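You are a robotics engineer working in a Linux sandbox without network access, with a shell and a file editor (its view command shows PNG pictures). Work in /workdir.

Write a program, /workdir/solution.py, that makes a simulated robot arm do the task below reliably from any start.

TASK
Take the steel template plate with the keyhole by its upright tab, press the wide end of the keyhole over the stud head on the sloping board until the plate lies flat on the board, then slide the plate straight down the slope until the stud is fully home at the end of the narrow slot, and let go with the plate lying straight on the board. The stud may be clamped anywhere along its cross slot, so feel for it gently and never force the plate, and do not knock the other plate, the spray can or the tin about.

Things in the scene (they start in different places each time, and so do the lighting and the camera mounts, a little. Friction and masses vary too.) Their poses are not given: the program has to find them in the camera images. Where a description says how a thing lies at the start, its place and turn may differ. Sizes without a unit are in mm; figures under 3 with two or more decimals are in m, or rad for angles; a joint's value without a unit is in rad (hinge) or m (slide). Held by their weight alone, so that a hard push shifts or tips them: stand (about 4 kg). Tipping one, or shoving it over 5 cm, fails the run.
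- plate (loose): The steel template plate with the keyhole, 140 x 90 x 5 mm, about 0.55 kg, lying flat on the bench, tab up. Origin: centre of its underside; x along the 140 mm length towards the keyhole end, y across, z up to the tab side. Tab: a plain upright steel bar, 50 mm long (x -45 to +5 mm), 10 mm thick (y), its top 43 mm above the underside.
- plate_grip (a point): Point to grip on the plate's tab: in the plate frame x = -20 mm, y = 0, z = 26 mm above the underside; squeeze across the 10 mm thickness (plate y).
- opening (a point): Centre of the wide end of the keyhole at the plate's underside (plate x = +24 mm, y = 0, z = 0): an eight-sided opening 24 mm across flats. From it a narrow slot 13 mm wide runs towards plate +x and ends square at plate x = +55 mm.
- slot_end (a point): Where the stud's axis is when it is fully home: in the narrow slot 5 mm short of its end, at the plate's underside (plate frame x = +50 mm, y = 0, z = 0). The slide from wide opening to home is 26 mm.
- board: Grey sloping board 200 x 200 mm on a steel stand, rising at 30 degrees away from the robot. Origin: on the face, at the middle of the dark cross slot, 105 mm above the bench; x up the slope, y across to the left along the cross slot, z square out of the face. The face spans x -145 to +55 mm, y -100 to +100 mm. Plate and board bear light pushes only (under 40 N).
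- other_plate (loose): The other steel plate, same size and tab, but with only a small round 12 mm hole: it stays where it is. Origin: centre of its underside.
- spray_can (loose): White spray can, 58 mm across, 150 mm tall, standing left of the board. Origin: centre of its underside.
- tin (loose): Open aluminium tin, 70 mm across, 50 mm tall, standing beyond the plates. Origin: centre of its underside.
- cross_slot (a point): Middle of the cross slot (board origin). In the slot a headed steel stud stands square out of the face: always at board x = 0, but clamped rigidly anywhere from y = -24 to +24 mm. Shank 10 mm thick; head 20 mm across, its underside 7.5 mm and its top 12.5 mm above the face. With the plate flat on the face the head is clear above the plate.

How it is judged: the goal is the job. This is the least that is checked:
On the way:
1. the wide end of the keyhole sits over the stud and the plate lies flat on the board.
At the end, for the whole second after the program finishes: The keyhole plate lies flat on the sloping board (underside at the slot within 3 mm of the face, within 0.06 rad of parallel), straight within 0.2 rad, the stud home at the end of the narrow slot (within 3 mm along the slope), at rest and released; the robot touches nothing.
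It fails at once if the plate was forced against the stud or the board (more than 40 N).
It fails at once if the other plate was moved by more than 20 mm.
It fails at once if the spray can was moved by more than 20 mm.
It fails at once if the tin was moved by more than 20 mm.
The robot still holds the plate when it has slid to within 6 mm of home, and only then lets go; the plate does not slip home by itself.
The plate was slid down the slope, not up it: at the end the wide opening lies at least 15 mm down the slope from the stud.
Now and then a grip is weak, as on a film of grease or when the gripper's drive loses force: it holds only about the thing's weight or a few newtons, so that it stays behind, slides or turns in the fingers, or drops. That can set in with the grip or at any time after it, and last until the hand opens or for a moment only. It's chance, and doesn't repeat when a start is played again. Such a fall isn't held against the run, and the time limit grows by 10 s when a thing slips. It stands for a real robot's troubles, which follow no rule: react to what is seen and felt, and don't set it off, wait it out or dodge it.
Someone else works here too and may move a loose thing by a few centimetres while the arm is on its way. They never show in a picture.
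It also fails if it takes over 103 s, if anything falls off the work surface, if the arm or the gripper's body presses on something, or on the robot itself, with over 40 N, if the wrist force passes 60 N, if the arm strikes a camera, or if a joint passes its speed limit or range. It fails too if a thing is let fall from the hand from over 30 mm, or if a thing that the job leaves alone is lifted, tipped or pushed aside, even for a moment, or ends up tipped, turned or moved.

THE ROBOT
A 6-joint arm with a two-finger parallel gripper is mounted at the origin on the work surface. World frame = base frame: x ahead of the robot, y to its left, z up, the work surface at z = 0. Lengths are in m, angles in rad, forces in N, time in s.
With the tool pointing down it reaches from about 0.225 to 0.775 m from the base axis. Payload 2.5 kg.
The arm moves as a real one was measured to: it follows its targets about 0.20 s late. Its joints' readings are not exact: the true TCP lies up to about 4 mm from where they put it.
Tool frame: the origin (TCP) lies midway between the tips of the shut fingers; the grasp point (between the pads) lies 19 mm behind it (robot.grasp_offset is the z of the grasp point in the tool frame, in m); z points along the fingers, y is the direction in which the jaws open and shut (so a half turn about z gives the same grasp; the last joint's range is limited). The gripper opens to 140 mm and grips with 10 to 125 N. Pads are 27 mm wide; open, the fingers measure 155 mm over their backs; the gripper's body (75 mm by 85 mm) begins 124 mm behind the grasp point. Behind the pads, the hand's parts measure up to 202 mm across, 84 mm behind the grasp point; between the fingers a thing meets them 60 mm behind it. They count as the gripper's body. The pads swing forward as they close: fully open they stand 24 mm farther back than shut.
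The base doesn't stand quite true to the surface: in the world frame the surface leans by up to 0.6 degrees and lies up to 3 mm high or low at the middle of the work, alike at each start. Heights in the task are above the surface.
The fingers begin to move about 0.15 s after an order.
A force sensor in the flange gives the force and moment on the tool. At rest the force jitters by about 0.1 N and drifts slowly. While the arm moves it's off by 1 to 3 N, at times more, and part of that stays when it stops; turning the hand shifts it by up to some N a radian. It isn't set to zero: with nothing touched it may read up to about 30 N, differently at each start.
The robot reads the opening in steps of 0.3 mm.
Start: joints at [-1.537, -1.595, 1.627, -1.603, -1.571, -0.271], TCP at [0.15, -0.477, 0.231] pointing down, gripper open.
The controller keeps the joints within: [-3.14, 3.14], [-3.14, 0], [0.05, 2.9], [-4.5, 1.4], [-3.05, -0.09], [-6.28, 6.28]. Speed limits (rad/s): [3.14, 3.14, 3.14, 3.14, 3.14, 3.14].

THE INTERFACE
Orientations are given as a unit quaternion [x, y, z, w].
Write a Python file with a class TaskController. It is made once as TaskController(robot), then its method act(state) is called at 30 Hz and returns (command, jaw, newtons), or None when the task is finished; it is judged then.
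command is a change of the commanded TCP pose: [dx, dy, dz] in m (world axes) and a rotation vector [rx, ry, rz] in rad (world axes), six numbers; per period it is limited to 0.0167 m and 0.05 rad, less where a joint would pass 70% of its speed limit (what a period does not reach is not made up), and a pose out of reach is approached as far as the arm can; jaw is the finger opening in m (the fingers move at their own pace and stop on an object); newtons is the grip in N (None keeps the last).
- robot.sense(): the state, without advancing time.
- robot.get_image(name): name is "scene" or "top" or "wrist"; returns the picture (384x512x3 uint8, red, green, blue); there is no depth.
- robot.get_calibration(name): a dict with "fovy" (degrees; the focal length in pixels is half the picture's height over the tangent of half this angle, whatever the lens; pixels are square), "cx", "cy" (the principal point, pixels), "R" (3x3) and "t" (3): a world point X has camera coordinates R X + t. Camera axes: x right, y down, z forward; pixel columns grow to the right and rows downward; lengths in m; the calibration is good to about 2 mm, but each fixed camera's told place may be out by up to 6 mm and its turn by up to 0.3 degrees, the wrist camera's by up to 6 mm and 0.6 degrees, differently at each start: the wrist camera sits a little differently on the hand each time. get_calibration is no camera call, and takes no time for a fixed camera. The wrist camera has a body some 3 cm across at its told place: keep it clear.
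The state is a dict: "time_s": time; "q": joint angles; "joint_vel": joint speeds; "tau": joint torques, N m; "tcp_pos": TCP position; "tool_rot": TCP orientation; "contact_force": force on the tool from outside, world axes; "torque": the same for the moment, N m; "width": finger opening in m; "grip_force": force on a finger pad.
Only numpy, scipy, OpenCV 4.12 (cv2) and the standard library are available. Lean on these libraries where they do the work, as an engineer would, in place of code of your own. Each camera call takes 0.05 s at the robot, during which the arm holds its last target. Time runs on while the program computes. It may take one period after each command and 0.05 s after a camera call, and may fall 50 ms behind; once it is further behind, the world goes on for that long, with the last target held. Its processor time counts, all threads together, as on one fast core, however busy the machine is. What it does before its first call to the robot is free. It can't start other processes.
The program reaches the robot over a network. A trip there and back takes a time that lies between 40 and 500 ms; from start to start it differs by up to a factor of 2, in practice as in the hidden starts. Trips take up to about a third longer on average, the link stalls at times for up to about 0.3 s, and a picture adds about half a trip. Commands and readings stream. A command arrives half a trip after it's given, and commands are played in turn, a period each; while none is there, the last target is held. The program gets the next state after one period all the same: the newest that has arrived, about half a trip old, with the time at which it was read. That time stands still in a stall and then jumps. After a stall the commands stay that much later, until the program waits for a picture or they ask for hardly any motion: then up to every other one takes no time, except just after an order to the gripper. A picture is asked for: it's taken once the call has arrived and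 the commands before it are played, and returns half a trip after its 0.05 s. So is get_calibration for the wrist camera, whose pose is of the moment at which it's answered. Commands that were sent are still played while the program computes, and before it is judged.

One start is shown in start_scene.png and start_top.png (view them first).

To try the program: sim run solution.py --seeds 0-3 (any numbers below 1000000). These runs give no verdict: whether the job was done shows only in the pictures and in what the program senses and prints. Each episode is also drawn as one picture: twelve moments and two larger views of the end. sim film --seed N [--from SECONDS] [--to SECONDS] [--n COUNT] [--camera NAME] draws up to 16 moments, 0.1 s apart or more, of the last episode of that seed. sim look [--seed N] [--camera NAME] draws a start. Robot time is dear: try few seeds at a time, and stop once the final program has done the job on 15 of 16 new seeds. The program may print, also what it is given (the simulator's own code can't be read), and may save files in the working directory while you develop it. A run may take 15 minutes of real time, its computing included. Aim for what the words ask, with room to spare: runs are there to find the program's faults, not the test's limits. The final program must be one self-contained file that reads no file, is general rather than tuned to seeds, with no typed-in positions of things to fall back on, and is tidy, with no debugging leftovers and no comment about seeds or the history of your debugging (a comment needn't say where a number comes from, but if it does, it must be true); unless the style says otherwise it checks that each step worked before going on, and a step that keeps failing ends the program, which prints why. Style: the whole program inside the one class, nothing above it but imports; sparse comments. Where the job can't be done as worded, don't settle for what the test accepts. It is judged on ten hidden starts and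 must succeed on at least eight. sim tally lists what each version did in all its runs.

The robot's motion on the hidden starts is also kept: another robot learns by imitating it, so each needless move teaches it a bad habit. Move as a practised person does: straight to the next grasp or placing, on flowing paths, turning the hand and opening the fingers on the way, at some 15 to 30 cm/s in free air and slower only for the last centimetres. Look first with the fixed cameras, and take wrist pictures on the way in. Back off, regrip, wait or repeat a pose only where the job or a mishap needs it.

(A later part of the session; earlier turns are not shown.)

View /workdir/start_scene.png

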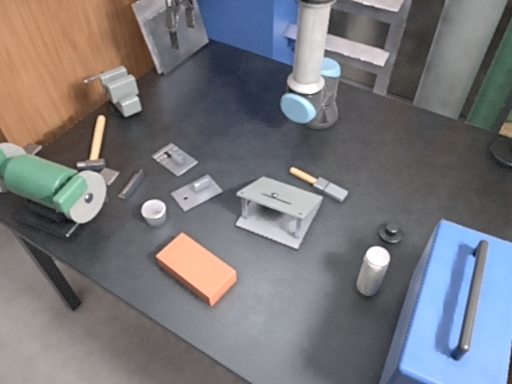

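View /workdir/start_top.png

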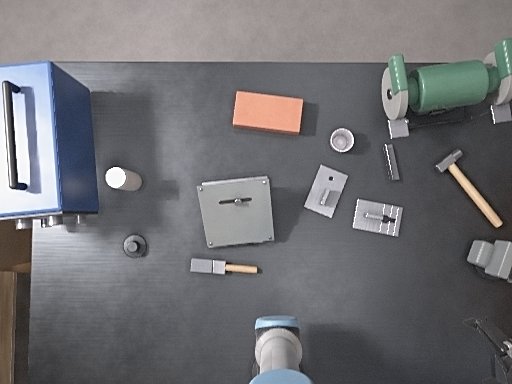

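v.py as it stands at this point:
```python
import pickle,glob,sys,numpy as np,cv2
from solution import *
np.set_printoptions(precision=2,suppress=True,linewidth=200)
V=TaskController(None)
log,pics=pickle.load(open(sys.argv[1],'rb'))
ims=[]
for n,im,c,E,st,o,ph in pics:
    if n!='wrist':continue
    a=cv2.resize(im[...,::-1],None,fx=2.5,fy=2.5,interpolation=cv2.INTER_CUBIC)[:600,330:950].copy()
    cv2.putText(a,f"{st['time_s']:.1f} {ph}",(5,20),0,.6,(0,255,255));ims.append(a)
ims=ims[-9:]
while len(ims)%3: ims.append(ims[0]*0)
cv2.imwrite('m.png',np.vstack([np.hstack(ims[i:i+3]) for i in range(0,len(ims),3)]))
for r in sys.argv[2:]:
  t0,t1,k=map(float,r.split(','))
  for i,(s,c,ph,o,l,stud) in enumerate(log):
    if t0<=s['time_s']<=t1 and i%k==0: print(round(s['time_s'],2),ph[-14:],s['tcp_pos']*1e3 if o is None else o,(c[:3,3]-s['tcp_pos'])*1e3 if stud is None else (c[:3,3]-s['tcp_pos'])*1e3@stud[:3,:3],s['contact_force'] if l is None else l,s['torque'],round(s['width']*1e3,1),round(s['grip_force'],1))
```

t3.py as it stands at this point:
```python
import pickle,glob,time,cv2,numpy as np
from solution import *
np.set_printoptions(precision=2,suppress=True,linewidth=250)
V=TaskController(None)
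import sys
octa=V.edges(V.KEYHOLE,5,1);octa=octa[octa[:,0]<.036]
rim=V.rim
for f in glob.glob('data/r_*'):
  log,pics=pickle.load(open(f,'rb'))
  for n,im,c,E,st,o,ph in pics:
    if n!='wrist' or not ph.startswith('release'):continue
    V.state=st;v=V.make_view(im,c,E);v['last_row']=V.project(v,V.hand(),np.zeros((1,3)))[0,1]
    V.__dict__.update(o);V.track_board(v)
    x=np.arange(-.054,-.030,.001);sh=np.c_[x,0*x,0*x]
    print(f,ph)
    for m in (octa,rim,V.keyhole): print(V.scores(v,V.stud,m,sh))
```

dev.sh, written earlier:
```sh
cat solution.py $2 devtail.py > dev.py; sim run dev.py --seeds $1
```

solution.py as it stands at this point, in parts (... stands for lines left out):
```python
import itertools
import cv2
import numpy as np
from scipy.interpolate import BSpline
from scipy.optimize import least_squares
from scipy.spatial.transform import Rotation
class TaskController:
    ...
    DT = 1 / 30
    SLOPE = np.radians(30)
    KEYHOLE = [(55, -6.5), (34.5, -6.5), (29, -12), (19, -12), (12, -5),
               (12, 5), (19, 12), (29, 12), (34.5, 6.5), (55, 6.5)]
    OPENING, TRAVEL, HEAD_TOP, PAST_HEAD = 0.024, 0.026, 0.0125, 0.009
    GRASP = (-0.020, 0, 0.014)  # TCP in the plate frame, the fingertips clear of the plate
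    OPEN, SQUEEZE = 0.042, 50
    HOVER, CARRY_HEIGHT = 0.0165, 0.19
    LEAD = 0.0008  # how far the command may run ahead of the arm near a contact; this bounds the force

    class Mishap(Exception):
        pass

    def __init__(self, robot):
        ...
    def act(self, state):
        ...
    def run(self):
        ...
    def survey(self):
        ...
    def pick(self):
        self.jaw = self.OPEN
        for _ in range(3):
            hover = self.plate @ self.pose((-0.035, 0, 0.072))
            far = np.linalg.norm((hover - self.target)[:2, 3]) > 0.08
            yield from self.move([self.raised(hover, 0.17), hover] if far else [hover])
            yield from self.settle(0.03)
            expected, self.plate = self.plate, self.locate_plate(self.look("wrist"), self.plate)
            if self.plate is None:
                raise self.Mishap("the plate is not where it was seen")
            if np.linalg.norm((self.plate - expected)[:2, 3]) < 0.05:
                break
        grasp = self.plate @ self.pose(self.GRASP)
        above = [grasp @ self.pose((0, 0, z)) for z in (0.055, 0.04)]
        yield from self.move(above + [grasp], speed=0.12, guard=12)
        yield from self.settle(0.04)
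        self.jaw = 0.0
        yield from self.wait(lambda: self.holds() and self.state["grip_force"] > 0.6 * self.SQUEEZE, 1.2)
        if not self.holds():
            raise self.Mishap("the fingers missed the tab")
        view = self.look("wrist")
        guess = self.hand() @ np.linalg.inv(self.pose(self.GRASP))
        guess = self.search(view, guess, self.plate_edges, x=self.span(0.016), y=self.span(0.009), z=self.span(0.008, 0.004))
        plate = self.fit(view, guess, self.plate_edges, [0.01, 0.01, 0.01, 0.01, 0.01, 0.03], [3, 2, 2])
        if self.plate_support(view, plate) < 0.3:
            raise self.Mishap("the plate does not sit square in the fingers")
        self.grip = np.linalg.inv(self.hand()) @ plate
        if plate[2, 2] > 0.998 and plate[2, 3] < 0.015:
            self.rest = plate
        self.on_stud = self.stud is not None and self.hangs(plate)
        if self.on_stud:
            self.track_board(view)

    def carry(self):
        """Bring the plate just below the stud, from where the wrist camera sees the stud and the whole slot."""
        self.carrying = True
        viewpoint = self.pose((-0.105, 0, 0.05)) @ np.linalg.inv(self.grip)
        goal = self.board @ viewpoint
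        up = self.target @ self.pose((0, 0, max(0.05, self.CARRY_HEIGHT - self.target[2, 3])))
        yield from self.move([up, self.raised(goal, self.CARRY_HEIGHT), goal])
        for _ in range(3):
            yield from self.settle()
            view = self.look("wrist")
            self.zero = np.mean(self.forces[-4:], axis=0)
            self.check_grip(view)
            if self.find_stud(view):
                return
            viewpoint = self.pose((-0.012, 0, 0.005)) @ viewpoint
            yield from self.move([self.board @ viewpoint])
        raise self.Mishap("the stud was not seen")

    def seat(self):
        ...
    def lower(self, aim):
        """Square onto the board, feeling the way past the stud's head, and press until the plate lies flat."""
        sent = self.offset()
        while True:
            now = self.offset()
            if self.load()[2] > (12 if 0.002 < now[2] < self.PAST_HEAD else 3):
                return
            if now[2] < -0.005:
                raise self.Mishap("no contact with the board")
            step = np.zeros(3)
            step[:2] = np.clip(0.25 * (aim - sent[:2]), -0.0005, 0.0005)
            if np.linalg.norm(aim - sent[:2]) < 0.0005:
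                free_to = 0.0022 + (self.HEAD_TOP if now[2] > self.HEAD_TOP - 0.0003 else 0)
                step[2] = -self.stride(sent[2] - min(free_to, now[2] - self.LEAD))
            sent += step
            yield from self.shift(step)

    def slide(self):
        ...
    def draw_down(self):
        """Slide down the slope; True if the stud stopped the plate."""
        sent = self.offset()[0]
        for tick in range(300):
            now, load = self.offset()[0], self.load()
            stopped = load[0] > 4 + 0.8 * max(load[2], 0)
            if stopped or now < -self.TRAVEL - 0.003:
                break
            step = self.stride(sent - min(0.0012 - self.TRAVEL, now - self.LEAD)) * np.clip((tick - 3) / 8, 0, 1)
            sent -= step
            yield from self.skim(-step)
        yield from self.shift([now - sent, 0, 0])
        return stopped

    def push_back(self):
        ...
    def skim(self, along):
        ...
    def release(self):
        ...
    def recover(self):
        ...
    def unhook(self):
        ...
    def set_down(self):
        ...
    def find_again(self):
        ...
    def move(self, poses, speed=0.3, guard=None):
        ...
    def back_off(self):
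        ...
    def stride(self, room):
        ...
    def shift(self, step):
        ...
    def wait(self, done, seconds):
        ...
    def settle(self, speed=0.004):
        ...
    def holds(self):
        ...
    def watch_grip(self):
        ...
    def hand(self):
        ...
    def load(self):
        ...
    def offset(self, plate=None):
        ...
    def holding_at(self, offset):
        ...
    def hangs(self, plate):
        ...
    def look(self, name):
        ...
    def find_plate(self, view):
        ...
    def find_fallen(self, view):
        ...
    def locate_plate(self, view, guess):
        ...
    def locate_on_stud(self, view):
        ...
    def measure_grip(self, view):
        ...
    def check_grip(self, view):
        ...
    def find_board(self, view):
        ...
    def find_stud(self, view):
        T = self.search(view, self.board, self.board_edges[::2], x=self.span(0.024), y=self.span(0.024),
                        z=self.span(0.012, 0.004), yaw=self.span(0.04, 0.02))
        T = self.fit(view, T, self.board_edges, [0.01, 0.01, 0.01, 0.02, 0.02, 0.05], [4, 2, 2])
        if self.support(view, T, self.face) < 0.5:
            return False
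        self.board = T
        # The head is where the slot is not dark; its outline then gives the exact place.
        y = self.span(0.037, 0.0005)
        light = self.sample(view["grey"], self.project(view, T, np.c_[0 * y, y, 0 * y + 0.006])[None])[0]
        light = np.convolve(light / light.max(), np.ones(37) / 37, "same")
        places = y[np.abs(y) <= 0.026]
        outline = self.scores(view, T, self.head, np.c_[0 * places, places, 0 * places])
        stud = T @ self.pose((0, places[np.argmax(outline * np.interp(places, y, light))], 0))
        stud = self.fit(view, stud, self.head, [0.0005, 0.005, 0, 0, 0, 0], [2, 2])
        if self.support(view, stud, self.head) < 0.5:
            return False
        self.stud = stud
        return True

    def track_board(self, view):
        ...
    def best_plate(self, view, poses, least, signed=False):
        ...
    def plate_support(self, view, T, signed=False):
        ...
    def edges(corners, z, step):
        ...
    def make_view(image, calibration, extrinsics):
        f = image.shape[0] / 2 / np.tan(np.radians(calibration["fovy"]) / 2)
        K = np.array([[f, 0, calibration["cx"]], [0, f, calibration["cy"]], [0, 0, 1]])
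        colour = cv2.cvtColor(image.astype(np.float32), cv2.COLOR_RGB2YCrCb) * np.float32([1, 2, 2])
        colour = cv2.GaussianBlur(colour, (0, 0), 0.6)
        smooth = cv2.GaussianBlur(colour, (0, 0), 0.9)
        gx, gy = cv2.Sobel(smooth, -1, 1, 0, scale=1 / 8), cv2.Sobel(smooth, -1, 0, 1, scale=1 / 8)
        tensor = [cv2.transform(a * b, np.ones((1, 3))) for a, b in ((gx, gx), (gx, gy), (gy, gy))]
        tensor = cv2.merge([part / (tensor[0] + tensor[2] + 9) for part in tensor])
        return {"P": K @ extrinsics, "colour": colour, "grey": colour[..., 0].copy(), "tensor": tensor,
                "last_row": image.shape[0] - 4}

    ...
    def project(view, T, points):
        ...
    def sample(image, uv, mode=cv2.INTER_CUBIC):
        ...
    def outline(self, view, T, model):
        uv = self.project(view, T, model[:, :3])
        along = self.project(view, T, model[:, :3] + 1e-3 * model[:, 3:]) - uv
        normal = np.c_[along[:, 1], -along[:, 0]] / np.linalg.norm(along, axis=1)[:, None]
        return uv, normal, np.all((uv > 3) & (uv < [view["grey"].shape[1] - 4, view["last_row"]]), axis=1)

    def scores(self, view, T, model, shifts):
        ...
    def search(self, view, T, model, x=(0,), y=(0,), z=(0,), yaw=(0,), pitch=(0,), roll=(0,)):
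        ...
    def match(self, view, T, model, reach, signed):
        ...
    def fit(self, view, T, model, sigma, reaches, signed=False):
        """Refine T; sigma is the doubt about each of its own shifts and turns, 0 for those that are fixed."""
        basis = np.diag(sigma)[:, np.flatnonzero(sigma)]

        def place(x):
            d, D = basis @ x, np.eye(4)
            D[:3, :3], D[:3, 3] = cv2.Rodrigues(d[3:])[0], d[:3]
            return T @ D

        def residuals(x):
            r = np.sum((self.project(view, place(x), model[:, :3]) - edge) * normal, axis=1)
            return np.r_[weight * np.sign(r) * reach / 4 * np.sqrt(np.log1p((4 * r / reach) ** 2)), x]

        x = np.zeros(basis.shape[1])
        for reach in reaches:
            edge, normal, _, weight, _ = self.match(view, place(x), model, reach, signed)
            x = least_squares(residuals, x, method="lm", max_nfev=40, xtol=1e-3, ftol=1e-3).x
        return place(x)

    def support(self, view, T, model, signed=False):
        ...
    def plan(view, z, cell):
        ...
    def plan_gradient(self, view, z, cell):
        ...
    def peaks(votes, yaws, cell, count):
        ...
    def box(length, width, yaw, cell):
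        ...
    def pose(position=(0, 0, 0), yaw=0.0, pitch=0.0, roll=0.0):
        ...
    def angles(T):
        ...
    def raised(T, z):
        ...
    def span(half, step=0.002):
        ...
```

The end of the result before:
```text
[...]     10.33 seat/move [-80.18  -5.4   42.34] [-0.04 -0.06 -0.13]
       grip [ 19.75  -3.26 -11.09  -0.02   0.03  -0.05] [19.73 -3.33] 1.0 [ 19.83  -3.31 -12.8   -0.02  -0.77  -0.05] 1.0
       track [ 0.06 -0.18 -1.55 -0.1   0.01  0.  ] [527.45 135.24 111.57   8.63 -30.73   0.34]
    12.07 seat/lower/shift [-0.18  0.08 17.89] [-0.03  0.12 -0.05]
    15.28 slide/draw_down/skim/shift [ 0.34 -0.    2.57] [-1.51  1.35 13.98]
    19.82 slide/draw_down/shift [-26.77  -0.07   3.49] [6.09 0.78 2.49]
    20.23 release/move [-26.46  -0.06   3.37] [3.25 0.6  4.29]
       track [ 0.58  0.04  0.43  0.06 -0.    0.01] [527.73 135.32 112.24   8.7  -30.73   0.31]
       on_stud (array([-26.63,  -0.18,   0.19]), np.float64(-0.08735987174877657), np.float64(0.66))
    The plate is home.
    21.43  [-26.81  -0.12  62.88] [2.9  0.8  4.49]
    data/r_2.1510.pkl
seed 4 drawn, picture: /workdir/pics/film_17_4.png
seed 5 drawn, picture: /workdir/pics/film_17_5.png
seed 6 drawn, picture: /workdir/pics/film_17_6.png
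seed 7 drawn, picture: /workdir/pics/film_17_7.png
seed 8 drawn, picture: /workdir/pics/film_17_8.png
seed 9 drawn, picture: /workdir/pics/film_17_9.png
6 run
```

```bash
cd /workdir; python3 v.py data/r_1.2239.pkl 14,19.3,6;  python3 v.py data/r_2.1510.pkl 14.5,18,4
cat > t3.py <<'E'
import pickle,glob,time,cv2,numpy as np
from solution import *
np.set_printoptions(precision=2,suppress=True,linewidth=250)
V=TaskController(None)
def d(T): return np.r_[T[:3,3]*1e3,np.degrees(V.angles(T))]
def fitb(v,T,m,sig,signed):
    b=0
    for _ in range(3):
        e,n,o,w,seen=V.match(v,T,m,2,signed)
        def pl(x):
            dd=x[:6]*sig;D=np.eye(4);D[:3,:3]=cv2.Rodrigues(dd[3:])[0];D[:3,3]=dd[:3];return T@D
        r=least_squares(lambda x:np.r_[w*(np.sum((V.project(v,pl(x),m[:,:3])-e)*n,1)+x[6]),x[:6]*.5],np.zeros(7),loss='cauchy',f_scale=.4)
        T=pl(r.x)
    return T,round(r.x[6],2)
for f in sorted(glob.glob('data/r_*')):
  log,pics=pickle.load(open(f,'rb'))
  z=[l[3][2] for l in log if 'skim' in l[2]];print(f,'contact',np.median(z).round(2))
  for k,(n,im,c,E,st,o,ph) in enumerate(pics):
    if n!='wrist':continue
    V.state=st;v=V.make_view(im,c,E);v['last_row']=V.project(v,V.hand(),np.zeros((1,3)))[0,1]
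    if k+1==len(pics):break
    o=pics[k+1][5];H=V.hand()
    if ph=='pick/wait' and o['grip'] is not None:
        T,b=fitb(v,H@o['grip'],V.plate_edges,np.array([.01,.01,.01,.01,.01,.03]),True);print('  grip',d(o['grip']),d(np.linalg.inv(H)@T),b)
    if ph.startswith(('carry','seat')) and o['stud'] is not None:
        m=V.board_edges if ph[0]=='c' else V.face
        T,b=fitb(v,o['board'],m,np.array([.01,.01,.01,.02,.02,.03]),True);print('  board',d(o['board']),d(np.linalg.inv(o['board'])@T),b)
E
python3 t3.py
```

View /workdir/m.png

```text
14.08 at/lower/shift [0.12 0.02 1.94] [ 0.77  0.   -0.38] [ 0.18 -0.01  0.97] [ 0.17  1.87 -0.02] 8.0 50.3
14.26 own/skim/shift [0.24 0.04 1.64] [ 0.65 -0.02 -0.35] [-0.51 -0.35  3.14] [ 0.18  1.82 -0.  ] 8.0 50.5
14.47 own/skim/shift [0.37 0.07 1.36] [ 0.02 -0.04 -0.06] [-0.56 -0.37  4.21] [ 0.19  1.78 -0.  ] 8.0 50.7
14.66 own/skim/shift [0.53 0.09 1.3 ] [-3.31 -0.06  0.06] [-1.49 -0.52  8.1 ] [ 0.17  2.01 -0.03] 8.0 51.0
14.88 own/skim/shift [-0.26  0.11  1.33] [-6.5  -0.08  0.06] [ 1.29 -0.43  4.99] [ 0.18  1.26 -0.  ] 8.0 50.8
15.07 own/skim/shift [-3.37  0.08  1.32] [-7.4  -0.05  0.08] [1.37 0.07 4.66] [0.18 1.28 0.02] 8.0 50.7
15.22 own/skim/shift [-6.11  0.07  1.31] [-8.66 -0.05  0.09] [ 1.53 -0.05  3.99] [0.2  1.32 0.  ] 8.0 50.7
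15.47 own/skim/shift [-11.12   0.07   1.3 ] [-7.65 -0.05  0.1 ] [1.1  0.2  3.78] [0.19 1.33 0.01] 8.0 50.7
15.67 own/skim/shift [-14.68   0.07   1.3 ] [-8.09 -0.04  0.1 ] [ 1.16 -0.58  3.85] [0.19 1.33 0.  ] 8.0 50.7
15.88 own/skim/shift [-18.81   0.06   1.29] [-5.4  -0.04  0.1 ] [1.16 0.63 3.96] [0.2  1.35 0.01] 8.0 50.7
16.07 own/skim/shift [-22.68   0.07   1.28] [-1.64 -0.04  0.11] [0.98 0.02 4.25] [ 0.19  1.38 -0.  ] 8.0 50.7
16.27 own/skim/shift [-24.24   0.07   1.28] [-0.2  -0.05  0.11] [1.04 0.02 3.42] [0.2  1.37 0.01] 8.0 50.6
16.48 own/skim/shift [-24.6    0.07   1.27] [-0.14 -0.04  0.11] [ 1.11 -0.05  3.32] [0.19 1.38 0.01] 8.0 50.6
16.67 own/skim/shift [-24.79   0.06   1.27] [-0.14 -0.04  0.1 ] [ 1.03 -0.01  3.52] [0.2  1.36 0.01] 8.0 50.6
16.88 own/skim/shift [-25.03   0.06   1.27] [-0.14 -0.04  0.1 ] [0.92 0.01 3.51] [0.19 1.36 0.01] 8.0 50.6
17.08 own/skim/shift [-25.26   0.06   1.27] [-0.14 -0.04  0.1 ] [ 1.13 -0.1   3.26] [0.19 1.36 0.01] 8.0 50.6
17.27 own/skim/shift [-25.47   0.06   1.27] [-0.14 -0.04  0.09] [1.09 0.04 3.4 ] [0.2  1.36 0.  ] 8.0 50.7
17.47 own/skim/shift [-25.69   0.07   1.26] [-0.14 -0.05  0.09] [ 1.1  -0.15  3.44] [ 0.19  1.34 -0.  ] 8.0 50.7
17.68 own/skim/shift [-25.91   0.07   1.26] [-0.14 -0.04  0.09] [ 1.15 -0.29  3.73] [0.18 1.34 0.01] 8.0 50.7
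17.87 own/skim/shift [-26.11   0.07   1.26] [-0.14 -0.05  0.09] [0.94 0.23 3.22] [0.19 1.35 0.01] 8.0 50.7
18.08 own/skim/shift [-26.33   0.07   1.26] [-0.14 -0.05  0.08] [1.14 0.11 3.93] [0.2  1.33 0.02] 8.0 50.7
18.27 own/skim/shift [-26.48   0.06   1.27] [-0.15 -0.04  0.07] [1.47 0.04 3.47] [0.2  1.11 0.04] 8.0 50.6
18.47 own/skim/shift [-26.55   0.06   1.31] [-0.19 -0.04  0.03] [2.82 0.02 2.45] [0.16 0.8  0.04] 8.0 50.5
18.68 own/skim/shift [-26.6    0.05   1.34] [-0.26 -0.03 -0.02] [3.82 0.38 1.56] [0.17 0.56 0.06] 8.0 50.4
18.88 own/skim/shift [-26.65   0.05   1.36] [-0.33 -0.03 -0.06] [4.29 0.24 1.19] [0.15 0.36 0.07] 8.0 50.3
19.07 own/skim/shift [-26.68   0.04   1.37] [-0.41 -0.03 -0.09] [4.51 0.24 0.74] [0.15 0.19 0.08] 8.0 50.3
19.28 release/wait [-26.72   0.04   1.37] [ 0.7  -0.03 -0.09] [5.57 0.38 0.57] [0.14 0.01 0.08] 8.0 50.3
14.53 at/lower/shift [ 0.02 -0.   11.59] [ 0.85 -0.06 -5.08] [ 0.21 -0.02 -0.13] [-0.32  1.88  0.02] 8.0 50.9
14.67 at/lower/shift [ 0.04 -0.01 10.15] [ 0.83 -0.06 -6.3 ] [0.5  0.05 0.2 ] [-0.31  1.89  0.03] 8.0 50.9
14.8 at/lower/shift [ 0.03 -0.    7.88] [ 0.84 -0.06 -5.31] [0.11 0.46 0.35] [-0.31  1.9   0.01] 8.0 50.9
14.93 at/lower/shift [ 0.02 -0.01  5.32] [ 0.85 -0.06 -2.84] [0.66 0.51 0.1 ] [-0.32  1.89  0.02] 8.0 50.9
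15.07 at/lower/shift [-0.04 -0.    3.16] [ 0.92 -0.07 -0.76] [0.35 1.   0.  ] [-0.31  1.9   0.02] 8.0 50.9
15.21 at/lower/shift [0.28 0.   2.64] [ 0.61 -0.07 -0.37] [0.   1.13 9.54] [-0.33  2.74  0.06] 8.0 52.1
15.33 own/skim/shift [0.41 0.01 2.53] [ 0.48 -0.07 -0.21] [-2.63  1.15 16.83] [-0.4   3.45  0.07] 8.0 52.8
15.47 own/skim/shift [0.54 0.01 2.45] [-0.15 -0.07 -0.  ] [-2.2   1.35 17.46] [-0.35  3.38  0.09] 8.0 52.9
15.6 own/skim/shift [0.6  0.02 2.42] [-2.04 -0.08  0.15] [-1.85  1.51 17.77] [-0.31  3.34  0.09] 8.0 52.9
15.74 own/skim/shift [ 0.51 -0.04  2.5 ] [-4.62 -0.02  0.17] [ 1.03  1.2  13.05] [-0.23  2.2   0.06] 8.0 52.4
15.87 own/skim/shift [-0.18 -0.06  2.71] [-6.58  0.01  0.05] [ 3.5   1.01 10.82] [-0.23  1.52  0.01] 8.0 52.1
16.01 own/skim/shift [-2.46 -0.09  2.75] [-6.97  0.03  0.05] [ 2.61  0.38 10.06] [-0.26  1.56  0.02] 8.0 52.0
16.14 own/skim/shift [-5.01 -0.09  2.8 ] [-7.09  0.03  0.05] [2.49 1.03 9.11] [-0.28  1.55  0.01] 8.0 52.0
16.27 own/skim/shift [-7.65 -0.09  2.84] [-7.12  0.03  0.04] [2.61 0.8  9.47] [-0.27  1.57  0.  ] 8.0 52.0
16.39 own/skim/shift [-9.98 -0.09  2.87] [-7.45  0.03  0.05] [3.   0.57 9.13] [-0.28  1.58  0.  ] 8.0 52.0
16.53 own/skim/shift [-12.82  -0.09   2.92] [-7.28  0.03  0.04] [2.4  0.41 8.94] [-0.28  1.57  0.01] 8.0 52.0
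16.66 own/skim/shift [-15.31  -0.09   2.96] [-7.46  0.03  0.04] [2.79 0.27 8.94] [-0.28  1.56  0.01] 8.0 52.0
16.8 own/skim/shift [-18.14  -0.09   3.  ] [-6.12  0.03  0.03] [2.44 0.18 9.29] [-0.3   1.56  0.02] 8.0 52.0
16.93 own/skim/shift [-20.64  -0.1    3.04] [-3.7   0.04  0.04] [2.51 0.46 8.93] [-0.28  1.58  0.01] 8.0 52.0
17.07 own/skim/shift [-23.1   -0.09   3.07] [-1.32  0.03  0.04] [2.27 0.47 8.79] [-0.29  1.59  0.01] 8.0 52.0
17.21 own/skim/shift [-23.96  -0.09   3.11] [-0.5   0.03  0.03] [2.25 0.33 8.79] [-0.3   1.59  0.01] 8.0 52.0
17.34 own/skim/shift [-24.3   -0.09   3.12] [-0.24  0.03  0.04] [2.22 0.32 8.09] [-0.3   1.6   0.01] 8.0 51.9
17.48 own/skim/shift [-24.46  -0.09   3.13] [-0.24  0.03  0.06] [2.3  0.3  8.03] [-0.31  1.61 -0.  ] 8.0 51.9
17.6 own/skim/shift [-24.58  -0.08   3.14] [-0.24  0.02  0.08] [2.49 0.29 7.9 ] [-0.31  1.62  0.  ] 8.0 51.9
17.74 own/skim/shift [-24.75  -0.08   3.15] [-0.24  0.02  0.1 ] [2.44 0.38 7.58] [-0.32  1.64 -0.  ] 8.0 51.8
17.88 own/skim/shift [-24.9   -0.08   3.17] [-0.25  0.01  0.11] [2.38 0.4  7.24] [-0.31  1.64 -0.01] 8.0 51.8
data/r_0.1825.pkl contact nan
  grip [ 20.09  -2.42 -12.56  -0.14   0.13  -0.07] [ 19.99  -2.37 -13.09  -0.13   1.19  -0.57] -0.31
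  board [489.73  97.65 107.43  -9.31 -29.91   0.49] [ 0.03 -0.04 -0.14  0.03  0.02  0.11] -0.03
  board [490.06  97.6  107.38  -9.34 -29.92   0.5 ] [-0.04 -0.51 -0.95  0.15  0.43  0.91] -0.28
data/r_0.1843.pkl contact 1.11
  grip [ 19.92   0.74 -11.3   -0.37   0.07   0.  ] [ 19.72   0.79 -12.76  -0.35   0.47   0.09] -0.48
  board [616.2  173.58 110.4    8.59 -29.84   0.42] [-0.    0.09  0.16 -0.   -0.03 -0.17] 0.03
  board [615.89 173.96 110.29   8.5  -29.85   0.47] [ 0.07 -0.    0.22  0.03 -0.06  0.02] 0.09
data/r_0.7872.pkl contact 2.95
  grip [ 20.14  -2.73 -12.87  -0.21   0.05  -0.  ] [ 20.    -2.7  -14.4   -0.19   0.52   0.14] -0.46
  board [610.87 148.29 110.31  -4.24 -30.3    0.11] [-0.03 -0.17  0.16 -0.1   0.26  0.46] -0.04
  board [611.48 148.28 109.54  -4.4  -30.29   0.19] [ 1.12 -1.19 -0.31 -0.07 -0.04  0.02] 1.19
data/r_1.2239.pkl contact 1.29
  grip [ 20.14   0.78 -11.49   0.22   0.     0.06] [ 20.02   0.78 -12.68   0.26   0.02   0.75] -0.34
  board [548.35 115.55 110.44  -5.22 -29.66   0.04] [ 0.02 -0.04 -0.04 -0.    0.01  0.06] 0.0
  board [548.35 114.8  110.47  -5.18 -29.66   0.02] [ 0.02  0.13  0.15 -0.02  0.09 -0.21] 0.04
data/r_2.0158.pkl contact 0.61
  grip [ 20.25  -2.32 -10.1    0.09   0.07   0.15] [ 20.1   -2.32 -10.8    0.14   0.24   0.88] -0.25
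  board [581.89 267.79 113.51  -1.65 -29.86   0.44] [-0.05 -0.13  0.25 -0.    0.05  0.2 ] 0.11
  board [582.01 267.14 113.46  -1.61 -29.86   0.42] [-0.16  0.21 -0.88 -0.04  0.11 -0.39] -0.34
data/r_2.0650.pkl contact nan
  grip [ 20.61  -0.9  -10.15  -0.     0.16   0.05] [ 20.51  -0.93 -10.39   0.11   1.39   0.43] -0.27
  grip [ 20.61  -0.97 -10.42   0.02   0.14   0.06] [ 20.51  -0.98 -10.66   0.09   1.22   0.3 ] -0.26
  grip [ 20.58  -0.91 -10.47   0.04   0.14   0.06] [ 20.48  -0.94 -10.67   0.14   1.33   0.41] -0.26
  board [614.53 269.35 112.54   3.55 -29.98   0.28] [ 0.04 -0.39 -0.21  0.04  0.08  0.71] 0.01
  board [614.63 268.94 112.58   3.57 -29.98   0.27] [-0.16 -0.22 -1.13  0.06  0.04  0.51] -0.39
data/r_2.1510.pkl contact 3.13
  grip [ 19.79  -3.55 -11.09  -0.02   0.03  -0.05] [ 19.7   -3.52 -11.73  -0.01   0.23  -0.4 ] -0.24
  board [526.61 135.29 112.88   8.75 -30.74   0.27] [-0.12  0.34  0.93 -0.15  0.37 -0.3 ] 0.17
  board [527.45 135.24 111.57   8.63 -30.73   0.34] [-0.42  0.32 -0.45 -0.    0.17  0.05] -0.58
data/r_5.3633.pkl contact 1.38
  grip [ 19.96  -0.51 -14.21   0.22   0.01   0.07] [ 19.8   -0.43 -15.41   0.24   0.    -0.04] -0.37
  board [576.18 296.36 106.46  -9.05 -29.83   0.11] [-0.02 -0.1   0.16 -0.    0.04  0.14] 0.08
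  board [576.35 295.51 106.73  -9.08 -29.82   0.12] [ 0.01 -0.62 -0.06  0.1   0.15  0.89] -0.01
numpy/_core/fromnumeric.py:3860: RuntimeWarning: Mean of empty slice.
  return _methods._mean(a, axis=axis, dtype=dtype,
numpy/_core/_methods.py:144: RuntimeWarning: invalid value encountered in scalar divide
  ret = ret.dtype.type(ret / rcount)
```

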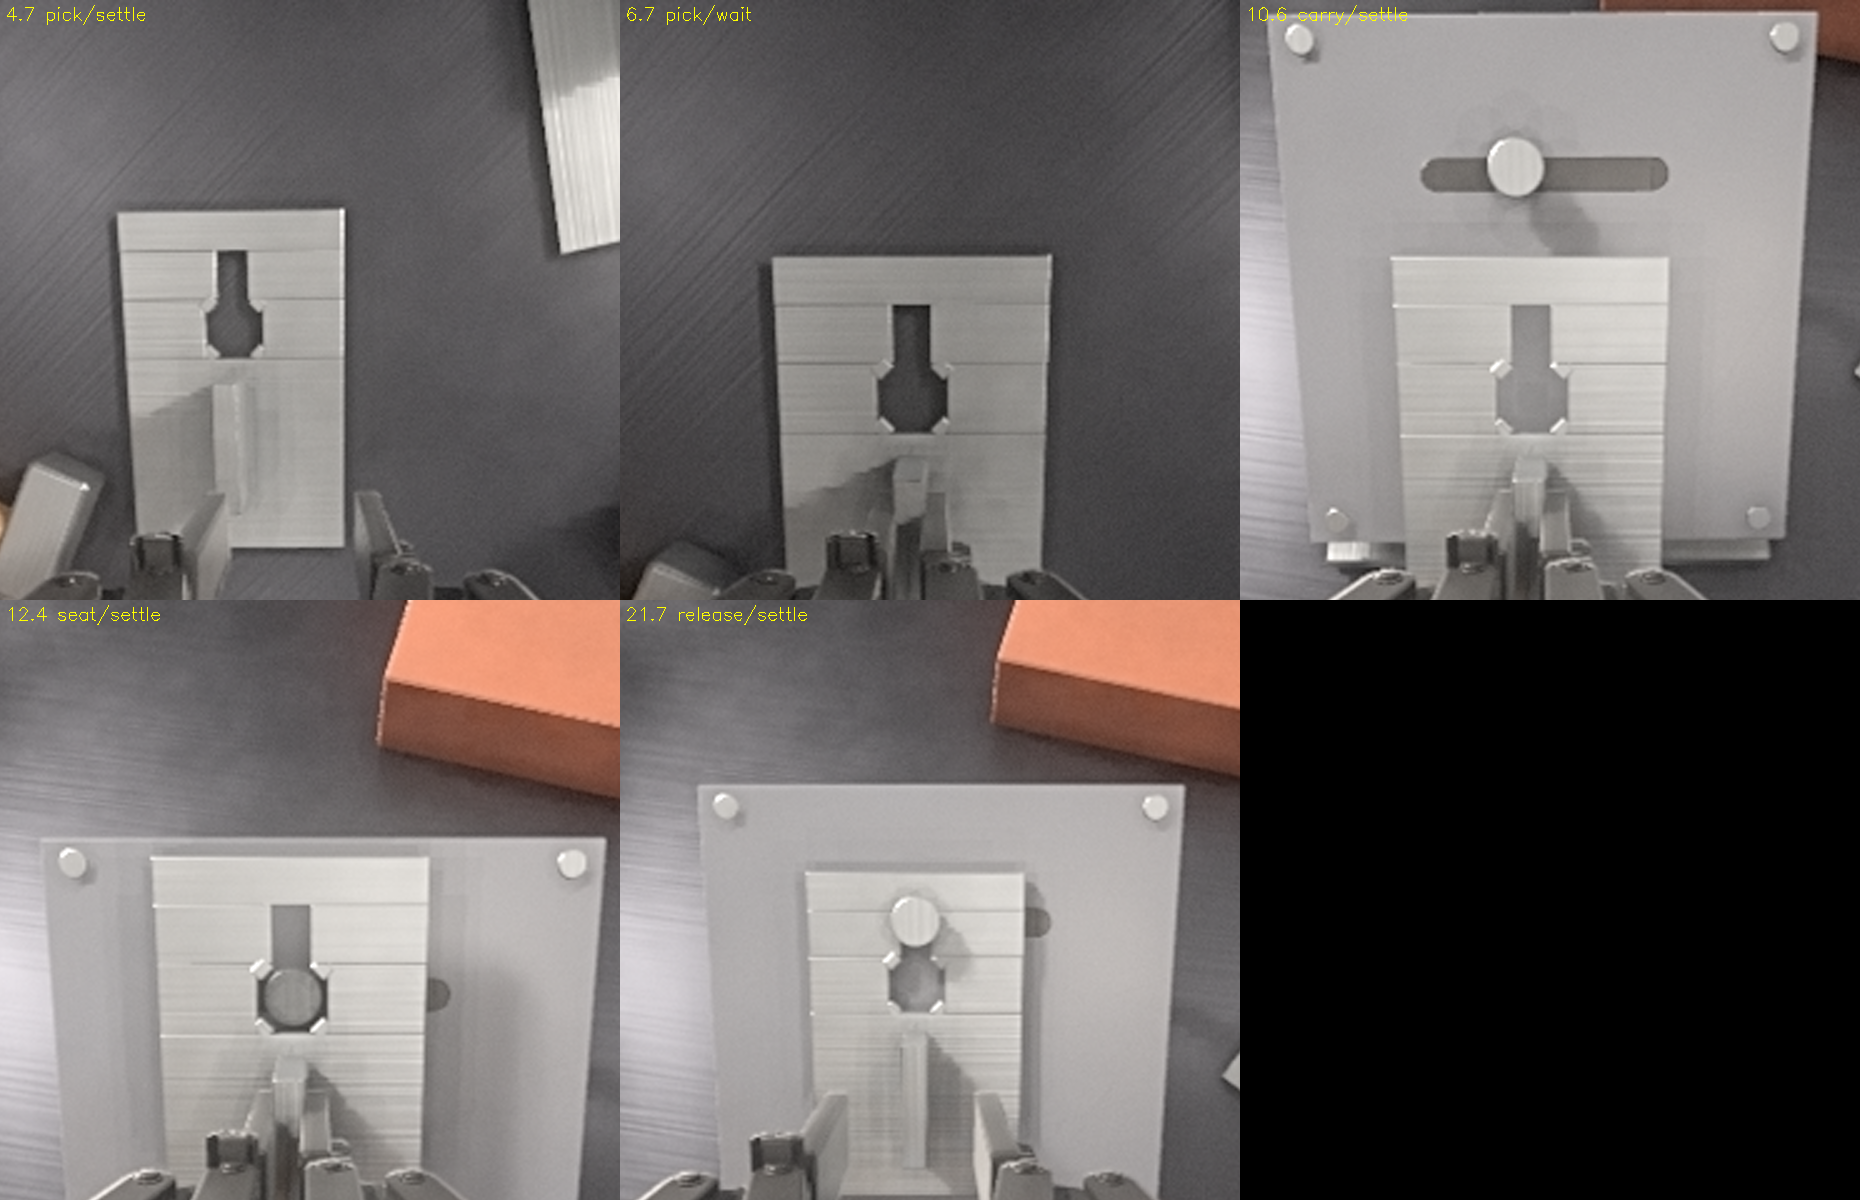

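```bash
cd /workdir; python3 - <<'E'
s=open('solution.py').read()
def rep(a,b):
    global s
    assert a in s,a
    s=s.replace(a,b)
rep("(-0.105, 0, 0.05)","(-0.098, 0, 0.055)")
rep('(uv > 3) & (uv < [view["grey"].shape[1] - 4,','(uv > 6) & (uv < [view["grey"].shape[1] - 7,')
rep("image.shape[0] - 4}","image.shape[0] - 7}")
rep("d, D = basis @ x, np.eye(4)","d, D = basis @ x[1:], np.eye(4)")
rep("- edge) * normal, axis=1)\n","- edge) * normal, axis=1)\n            r -= x[0] * signed  # bright things look a little swollen\n")
rep("x = np.zeros(basis.shape[1])","x = np.zeros(basis.shape[1] + 1)")
rep("""        plate = self.fit(view, guess, self.plate_edges, [0.01, 0.01, 0.01, 0.01, 0.01, 0.03], [3, 2, 2])
""","""        on_bench = self.plate[2, 2] > 0.998 and self.plate[2, 3] < 0.015
        plate = self.fit(view, guess, self.plate_edges, [0.01, 0.01, 0.01, 0.01, 0.01, 0.03], [3, 2, 2], on_bench)
""")
rep("if plate[2, 2] > 0.998 and plate[2, 3] < 0.015:","if on_bench:")
rep("[0.01, 0.01, 0.01, 0.02, 0.02, 0.05], [4, 2, 2])","[0.01, 0.01, 0.01, 0.01, 0.01, 0.05], [4, 2, 2])")
rep("0.0022 + (self.HEAD_TOP if now[2] > self.HEAD_TOP - 0.0003 else 0)","0.0016 + (self.HEAD_TOP if now[2] > self.HEAD_TOP - 0.0006 else 0)")
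rep("min(0.0012 - self.TRAVEL, now - self.LEAD)","min(0.001 - self.TRAVEL, now - 2 * self.LEAD)")
rep("0.0165, 0.19","0.016, 0.19")
open('solution.py','w').write(s)
E
cat > fault.py <<'E'

_A=TaskController
class TaskController(_A):
    # initial force x -> (phase, delay ticks, jaw, ticks)
    PLAN=FAULTS
    n=0;done=False
    def act(s,st):
        if s.state is None: s.f=s.PLAN.get(f"{abs(st['contact_force'][0]):.4f}");print('FAULT',s.f)
        r=super().act(st)
        if r is None or s.f is None or s.done: return r
        if s.n or s.f[0] in s.phase: s.n+=1
        if s.n>s.f[1]:
            if s.n==s.f[1]+1: print('   fault on',st['time_s'])
            if r[1]>0 or s.n>s.f[1]+s.f[3]: s.done=True
            else: return r[0],s.f[2],r[2]
        return r
E
sed 's/FAULTS/{"5.3633":("carry",40,.014,10),"0.7872":("seat\/move",0,.014,10),"2.0158":("lower",5,.014,10),"1.2239":("carry",30,.0097,9999),"0.1843":("skim",5,.0098,9999)}/' fault.py > f1.py; sh dev.sh 4-8 f1.py
```

```text
seed 4: ran (25.07 s, 0.6 s of it while the program computed)
  peaks (forces smoothed over 0.04 s; joint_speed as a share of its limit): {'wrist_N': 7.8, 'joint_speed': 0.39}
  printed:
    FAULT ('carry', 40, 0.014, 10)
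    0.00 pick/move  
       locate [ 454.01 -183.83   -0.76   14.3     0.      0.  ] [ 463.09 -185.2    -0.23   14.86    0.      0.  ] 0.97
    3.08 pick/move  
    5.04 carry/move  
       fault on 6.6
    6.9 s: the plate slipped out of the fingers
    7.20 recover/find_again/move  
    8.33 pick/move  
       locate [455.06  96.88  -3.03  13.39   0.     0.  ] [455.71  95.8    0.13  13.39   0.     0.  ] 0.96
    10.03 pick/move  
    11.72 carry/move  
       grip [ 19.86  -0.3  -14.34   0.13   0.03   0.04] [19.86 -0.08] 0.65 [ 19.82  -0.06 -12.07   0.13   5.35   0.04] 0.77
    14.29 seat/move [-81.47  -7.57  56.09] [-0.04 -0.2  -0.17]
       grip [ 19.86  -0.08 -14.34   0.13   0.03   0.04] [19.8  -0.33] 0.9 [ 19.68  -0.33 -13.55   0.13   0.91   0.04] 0.83
       track [ 0.44 -0.73  0.11  0.05  0.    0.  ] [576.36 295.57 106.73  -9.08 -29.71   0.02]
    15.96 seat/lower/shift [-0.67  0.55 15.69] [-0.23  0.07  0.06]
    19.42 slide/draw_down/skim/shift [0.21 0.12 0.12] [-0.67 -0.34  3.35]
    22.11 slide/draw_down/shift [-26.79   0.13   0.14] [5.02 1.06 0.58]
    22.44 release/move [-26.5    0.11   0.15] [2.83 1.39 4.66]
       track [-0.51  0.33  0.39 -0.03  0.    0.01] [575.79 295.99 106.81  -9.11 -29.7    0.05]
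       on_stud (array([-26.17,  -0.05,  -0.07]), np.float64(-0.006256587342974423), np.float64(0.46))
    The plate is home.
    23.54  [-25.47  -0.07  59.77] [ 3.18 -0.06  4.79]
    data/r_5.3633.pkl
seed 5: ran (30.79 s, 0.68 s of it while the program computed)
  peaks (forces smoothed over 0.04 s; joint_speed as a share of its limit): {'wrist_N': 8.03, 'joint_speed': 0.53}
  printed:
    FAULT ('seat/move', 0, 0.014, 10)
    0.00 pick/move  
       locate [589.28 -36.29   0.07 178.97   0.     0.  ] [588.48 -33.58   0.4  179.24   0.     0.  ] 0.93
    4.31 pick/move  
    6.25 carry/move  
       grip [ 20.2   -2.65 -13.29  -0.3    0.08   0.07] [20.1  -2.49] 0.96 [ 20.08  -2.46 -14.85  -0.3   -0.82   0.07] 0.96
    10.33 seat/move [-84.06  23.24  54.8 ] [0.21 0.03 0.1 ]
       fault on 10.75
    11.1 s: the plate slipped out of the fingers
    11.45 recover/find_again/move [-57.36  15.41  49.29] [3.18 0.3  5.39]
       on_stud None
    12.97 pick/move  
       locate [371.28 175.92   0.4   -3.65   0.     0.  ] [371.31 175.2    1.02  -3.45   0.     0.  ] 0.94
    14.87 pick/move  
    16.88 carry/move [-241.37   28.18   15.85] [ 9.49 -2.82 15.79]
       grip [ 20.11  -2.18 -12.51  -0.38  -0.     0.15] [20.03 -2.16] 0.98 [ 20.06  -2.15 -14.    -0.38  -0.7    0.15] 0.98
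    19.38 seat/move [-75.56  21.35  54.74] [ 0.08 -0.03 -0.05]
       grip [ 20.03  -2.16 -12.51  -0.38  -0.     0.15] [20.02 -2.22] 1.0 [ 20.05  -2.2  -12.71  -0.38   0.83   0.15] 0.99
       track [ 0.37  0.15 -0.9  -0.01 -0.   -0.01] [612.1  147.67 109.15  -4.42 -30.12   1.02]
    21.18 seat/lower/shift [-0.48 -0.18 16.74] [ 0.12 -0.1  -0.05]
    24.28 slide/draw_down/skim/shift [0.18 0.01 1.88] [-0.9   0.41  3.36]
    27.58 slide/draw_down/shift [-27.34  -0.07   2.1 ] [5.12 0.06 1.2 ]
    27.98 release/move [-26.97  -0.01   2.04] [2.78 0.45 4.05]
       track [-0.01  0.06  0.24  0.06  0.01 -0.01] [611.96 147.74 109.34  -4.34 -30.11   0.97]
       on_stud (array([-27.1 ,  -0.13,   0.21]), np.float64(0.0005666447592265001), np.float64(0.71))
    The plate is home.
    29.15  [-26.47   0.14  61.78] [2.34 0.17 4.61]
    data/r_0.7872.pkl
seed 6: ran (23.97 s, 0.42 s of it while the program computed)
  peaks (forces smoothed over 0.04 s; joint_speed as a share of its limit): {'wrist_N': 10.01, 'joint_speed': 0.26}
  printed:
    FAULT ('lower', 5, 0.014, 10)
    0.00 pick/move  
       locate [ 459.31 -295.8     0.64  -56.68    0.      0.  ] [ 461.12 -293.92    3.91  -56.62    0.      0.  ] 0.68
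    2.93 pick/move  
    4.78 carry/move  
       grip [ 20.1   -2.3  -10.01   0.07   0.05   0.14] [20.09 -2.1 ] 1.0 [20.07 -2.1  -9.76  0.07  0.51  0.14] 1.0
    8.41 seat/move [-79.75 -25.72  48.13] [0.05 0.15 0.02]
       grip [ 20.09  -2.1  -10.01   0.07   0.05   0.14] [20.1  -2.22] 0.98 [20.08 -2.22 -9.54  0.07  0.41  0.14] 0.98
       track [ 0.21 -0.58 -0.11  0.03 -0.01 -0.  ] [582.08 267.22 113.42  -1.64 -29.67   0.35]
    10.15 seat/lower/shift [-0.31  0.49 15.92] [-0.08 -0.12 -0.06]
       fault on 10.6333
    Contact 15 mm above the face; trying again.
    11.0 s: the plate slipped out of the fingers
    11.48 recover/find_again/move [ 1.03  0.16 14.39] [ 2.89 -0.84  4.86]
       on_stud (array([-27.36,   1.39,   0.25]), np.float64(0.6510833165168971), np.float64(0.61))
    12.54 pick/move  
       on_stud (array([-27.51,   1.33,   0.34]), np.float64(0.7244803910325899), np.float64(0.73))
       locate [537.86 292.85  88.28  -0.89 -29.67  -0.02] [537.68 292.77  88.29  -0.81 -29.67  -0.07] 0.72
    13.56 pick/move  
       track [-0.62 -0.04  0.06 -0.02 -0.01  0.01] [581.51 267.2  113.16  -1.66 -29.68   0.36]
    15.46 slide/push_back/skim/shift [-26.19  -0.52   0.59] [-0.81 -3.72 20.71]
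    18.27 slide/draw_down/skim/shift [-2.95 -0.64  0.54] [-1.33 -0.16  5.49]
    20.81 slide/draw_down/shift [-26.08  -0.78   0.58] [ 4.24 -0.13  0.17]
    21.21 release/move [-25.48  -0.73   0.69] [ 2.99 -0.71  4.4 ]
       track [ 0.02  0.43  0.44 -0.02 -0.01  0.  ] [581.32 267.63 113.55  -1.68 -29.68   0.37]
       on_stud (array([-26.34,  -0.84,   0.08]), np.float64(0.7663633641663677), np.float64(0.65))
    The plate is home.
    22.38  [-25.08  -1.12  60.27] [ 2.67 -0.76  4.4 ]
    data/r_2.0158.pkl
seed 7: ran (33.09 s, 0.49 s of it while the program computed)
  peaks (forces smoothed over 0.04 s; joint_speed as a share of its limit): {'wrist_N': 7.85, 'joint_speed': 0.33}
  printed:
    FAULT ('carry', 30, 0.0097, 9999)
    0.00 pick/move  
       locate [ 533.47 -306.91   -0.26   12.91    0.      0.  ] [ 535.05 -305.1     1.96   12.99    0.      0.  ] 0.72
    3.33 pick/move  
    5.25 carry/move  
       fault on 6.5583
       grip [ 20.1    0.81 -10.95   0.2    0.04   0.14] [20.1   1.33] 0.0 [ -8.13   0.7  -23.62   0.29  31.79   0.17] 0.86
    8.8 s: the plate has slipped in the fingers
    8.57 recover/set_down/move  
    12.78 recover/set_down/move  
    15.22 pick/move  
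       locate [ 535.1  -304.46    5.27   13.19    0.02    0.11] [ 535.04 -303.97    2.46   13.18    0.02    0.11] 0.61
    16.28 pick/move  
    18.22 carry/move  
       grip [ 20.74   0.74 -11.44   0.2    0.01   0.09] [20.73  0.86] 0.99 [ 20.72   0.86 -11.52   0.2    0.22   0.09] 0.99
    21.52 seat/move [-79.39   4.89  50.2 ] [-0.05  0.09 -0.19]
       grip [ 20.73   0.86 -11.44   0.2    0.01   0.09] [20.71  0.74] 0.81 [ 20.68   0.74 -11.24   0.2    0.24   0.09] 0.81
       track [ 0.27 -0.68  0.2   0.05 -0.01 -0.  ] [548.39 114.82 110.57  -5.19 -29.52  -0.  ]
    23.33 seat/lower/shift [-0.36  0.59 15.67] [-0.2  -0.05 -0.21]
    26.98 slide/draw_down/skim/shift [0.23 0.03 0.75] [-0.25 -0.39  3.1 ]
    29.88 slide/draw_down/shift [-26.79   0.03   0.55] [5.73 0.71 0.4 ]
    30.28 release/move [-26.54  -0.02   0.48] [2.63 0.32 5.03]
       track [-0.48  0.25  0.2   0.03 -0.   -0.01] [547.89 115.12 110.51  -5.15 -29.52  -0.03]
       on_stud (array([-26.09,  -0.04,  -0.01]), np.float64(-0.18089519717748453), np.float64(0.6))
    The plate is home.
    31.45  [-25.64  -0.15  60.23] [2.57 0.02 4.39]
    data/r_1.2239.pkl
seed 8: ran (19.99 s, 0.39 s of it while the program computed)
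  peaks (forces smoothed over 0.04 s; joint_speed as a share of its limit): {'wrist_N': 7.88, 'joint_speed': 0.35}; upsets: ['plate was moved 16 mm at 2.7 s']
  printed:
    FAULT ('skim', 5, 0.0098, 9999)
    0.00 pick/move  
       locate [ 471.14 -100.83    0.22  -30.63    0.      0.  ] [481.51 -83.55   2.43 -30.74   0.     0.  ] 0.67
    3.43 pick/move  
    5.40 carry/move  
       grip [ 19.84   0.8  -11.5   -0.39   0.08   0.  ] [19.81  0.91] 0.96 [ 19.73   0.9  -10.82  -0.39   0.32   0.  ] 0.95
    8.19 seat/move [-75.79 -21.81  51.1 ] [ 0.07 -0.14  0.03]
       grip [ 19.81   0.91 -11.5   -0.39   0.08   0.  ] [19.8   0.86] 0.85 [ 19.71   0.84 -10.5   -0.39   0.26   0.  ] 0.76
       track [-0.21  0.47 -0.2  -0.03  0.01  0.  ] [615.88 174.18 110.23   8.56 -29.91   0.18]
    9.94 seat/lower/shift [ 0.08 -0.56 16.  ] [ 0.07 -0.22 -0.  ]
    13.90 slide/draw_down/skim/shift [0.31 0.04 0.07] [-0.65  0.4   3.05]
       fault on 14.1
    16.69 slide/draw_down/shift [-26.69   0.05  -0.13] [4.85 0.52 0.34]
    17.10 release/move [-26.22  -0.01  -0.04] [3.59 0.34 5.6 ]
       track [-0.25 -0.26  0.32 -0.04 -0.    0.  ] [615.54 173.87 110.38   8.51 -29.91   0.21]
       on_stud (array([-25.97,   0.16,   0.01]), np.float64(0.08049706728571912), np.float64(0.62))
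    The plate is home.
    18.37  [-25.65   0.22  59.62] [ 3.36 -0.08  4.72]
    data/r_0.1843.pkl
seed 4 drawn, picture: /workdir/pics/film_22_4.png
seed 5 drawn, picture: /workdir/pics/film_22_5.png
seed 6 drawn, picture: /workdir/pics/film_22_6.png
seed 7 drawn, picture: /workdir/pics/film_22_7.png
seed 8 drawn, picture: /workdir/pics/film_22_8.png
5 run
```

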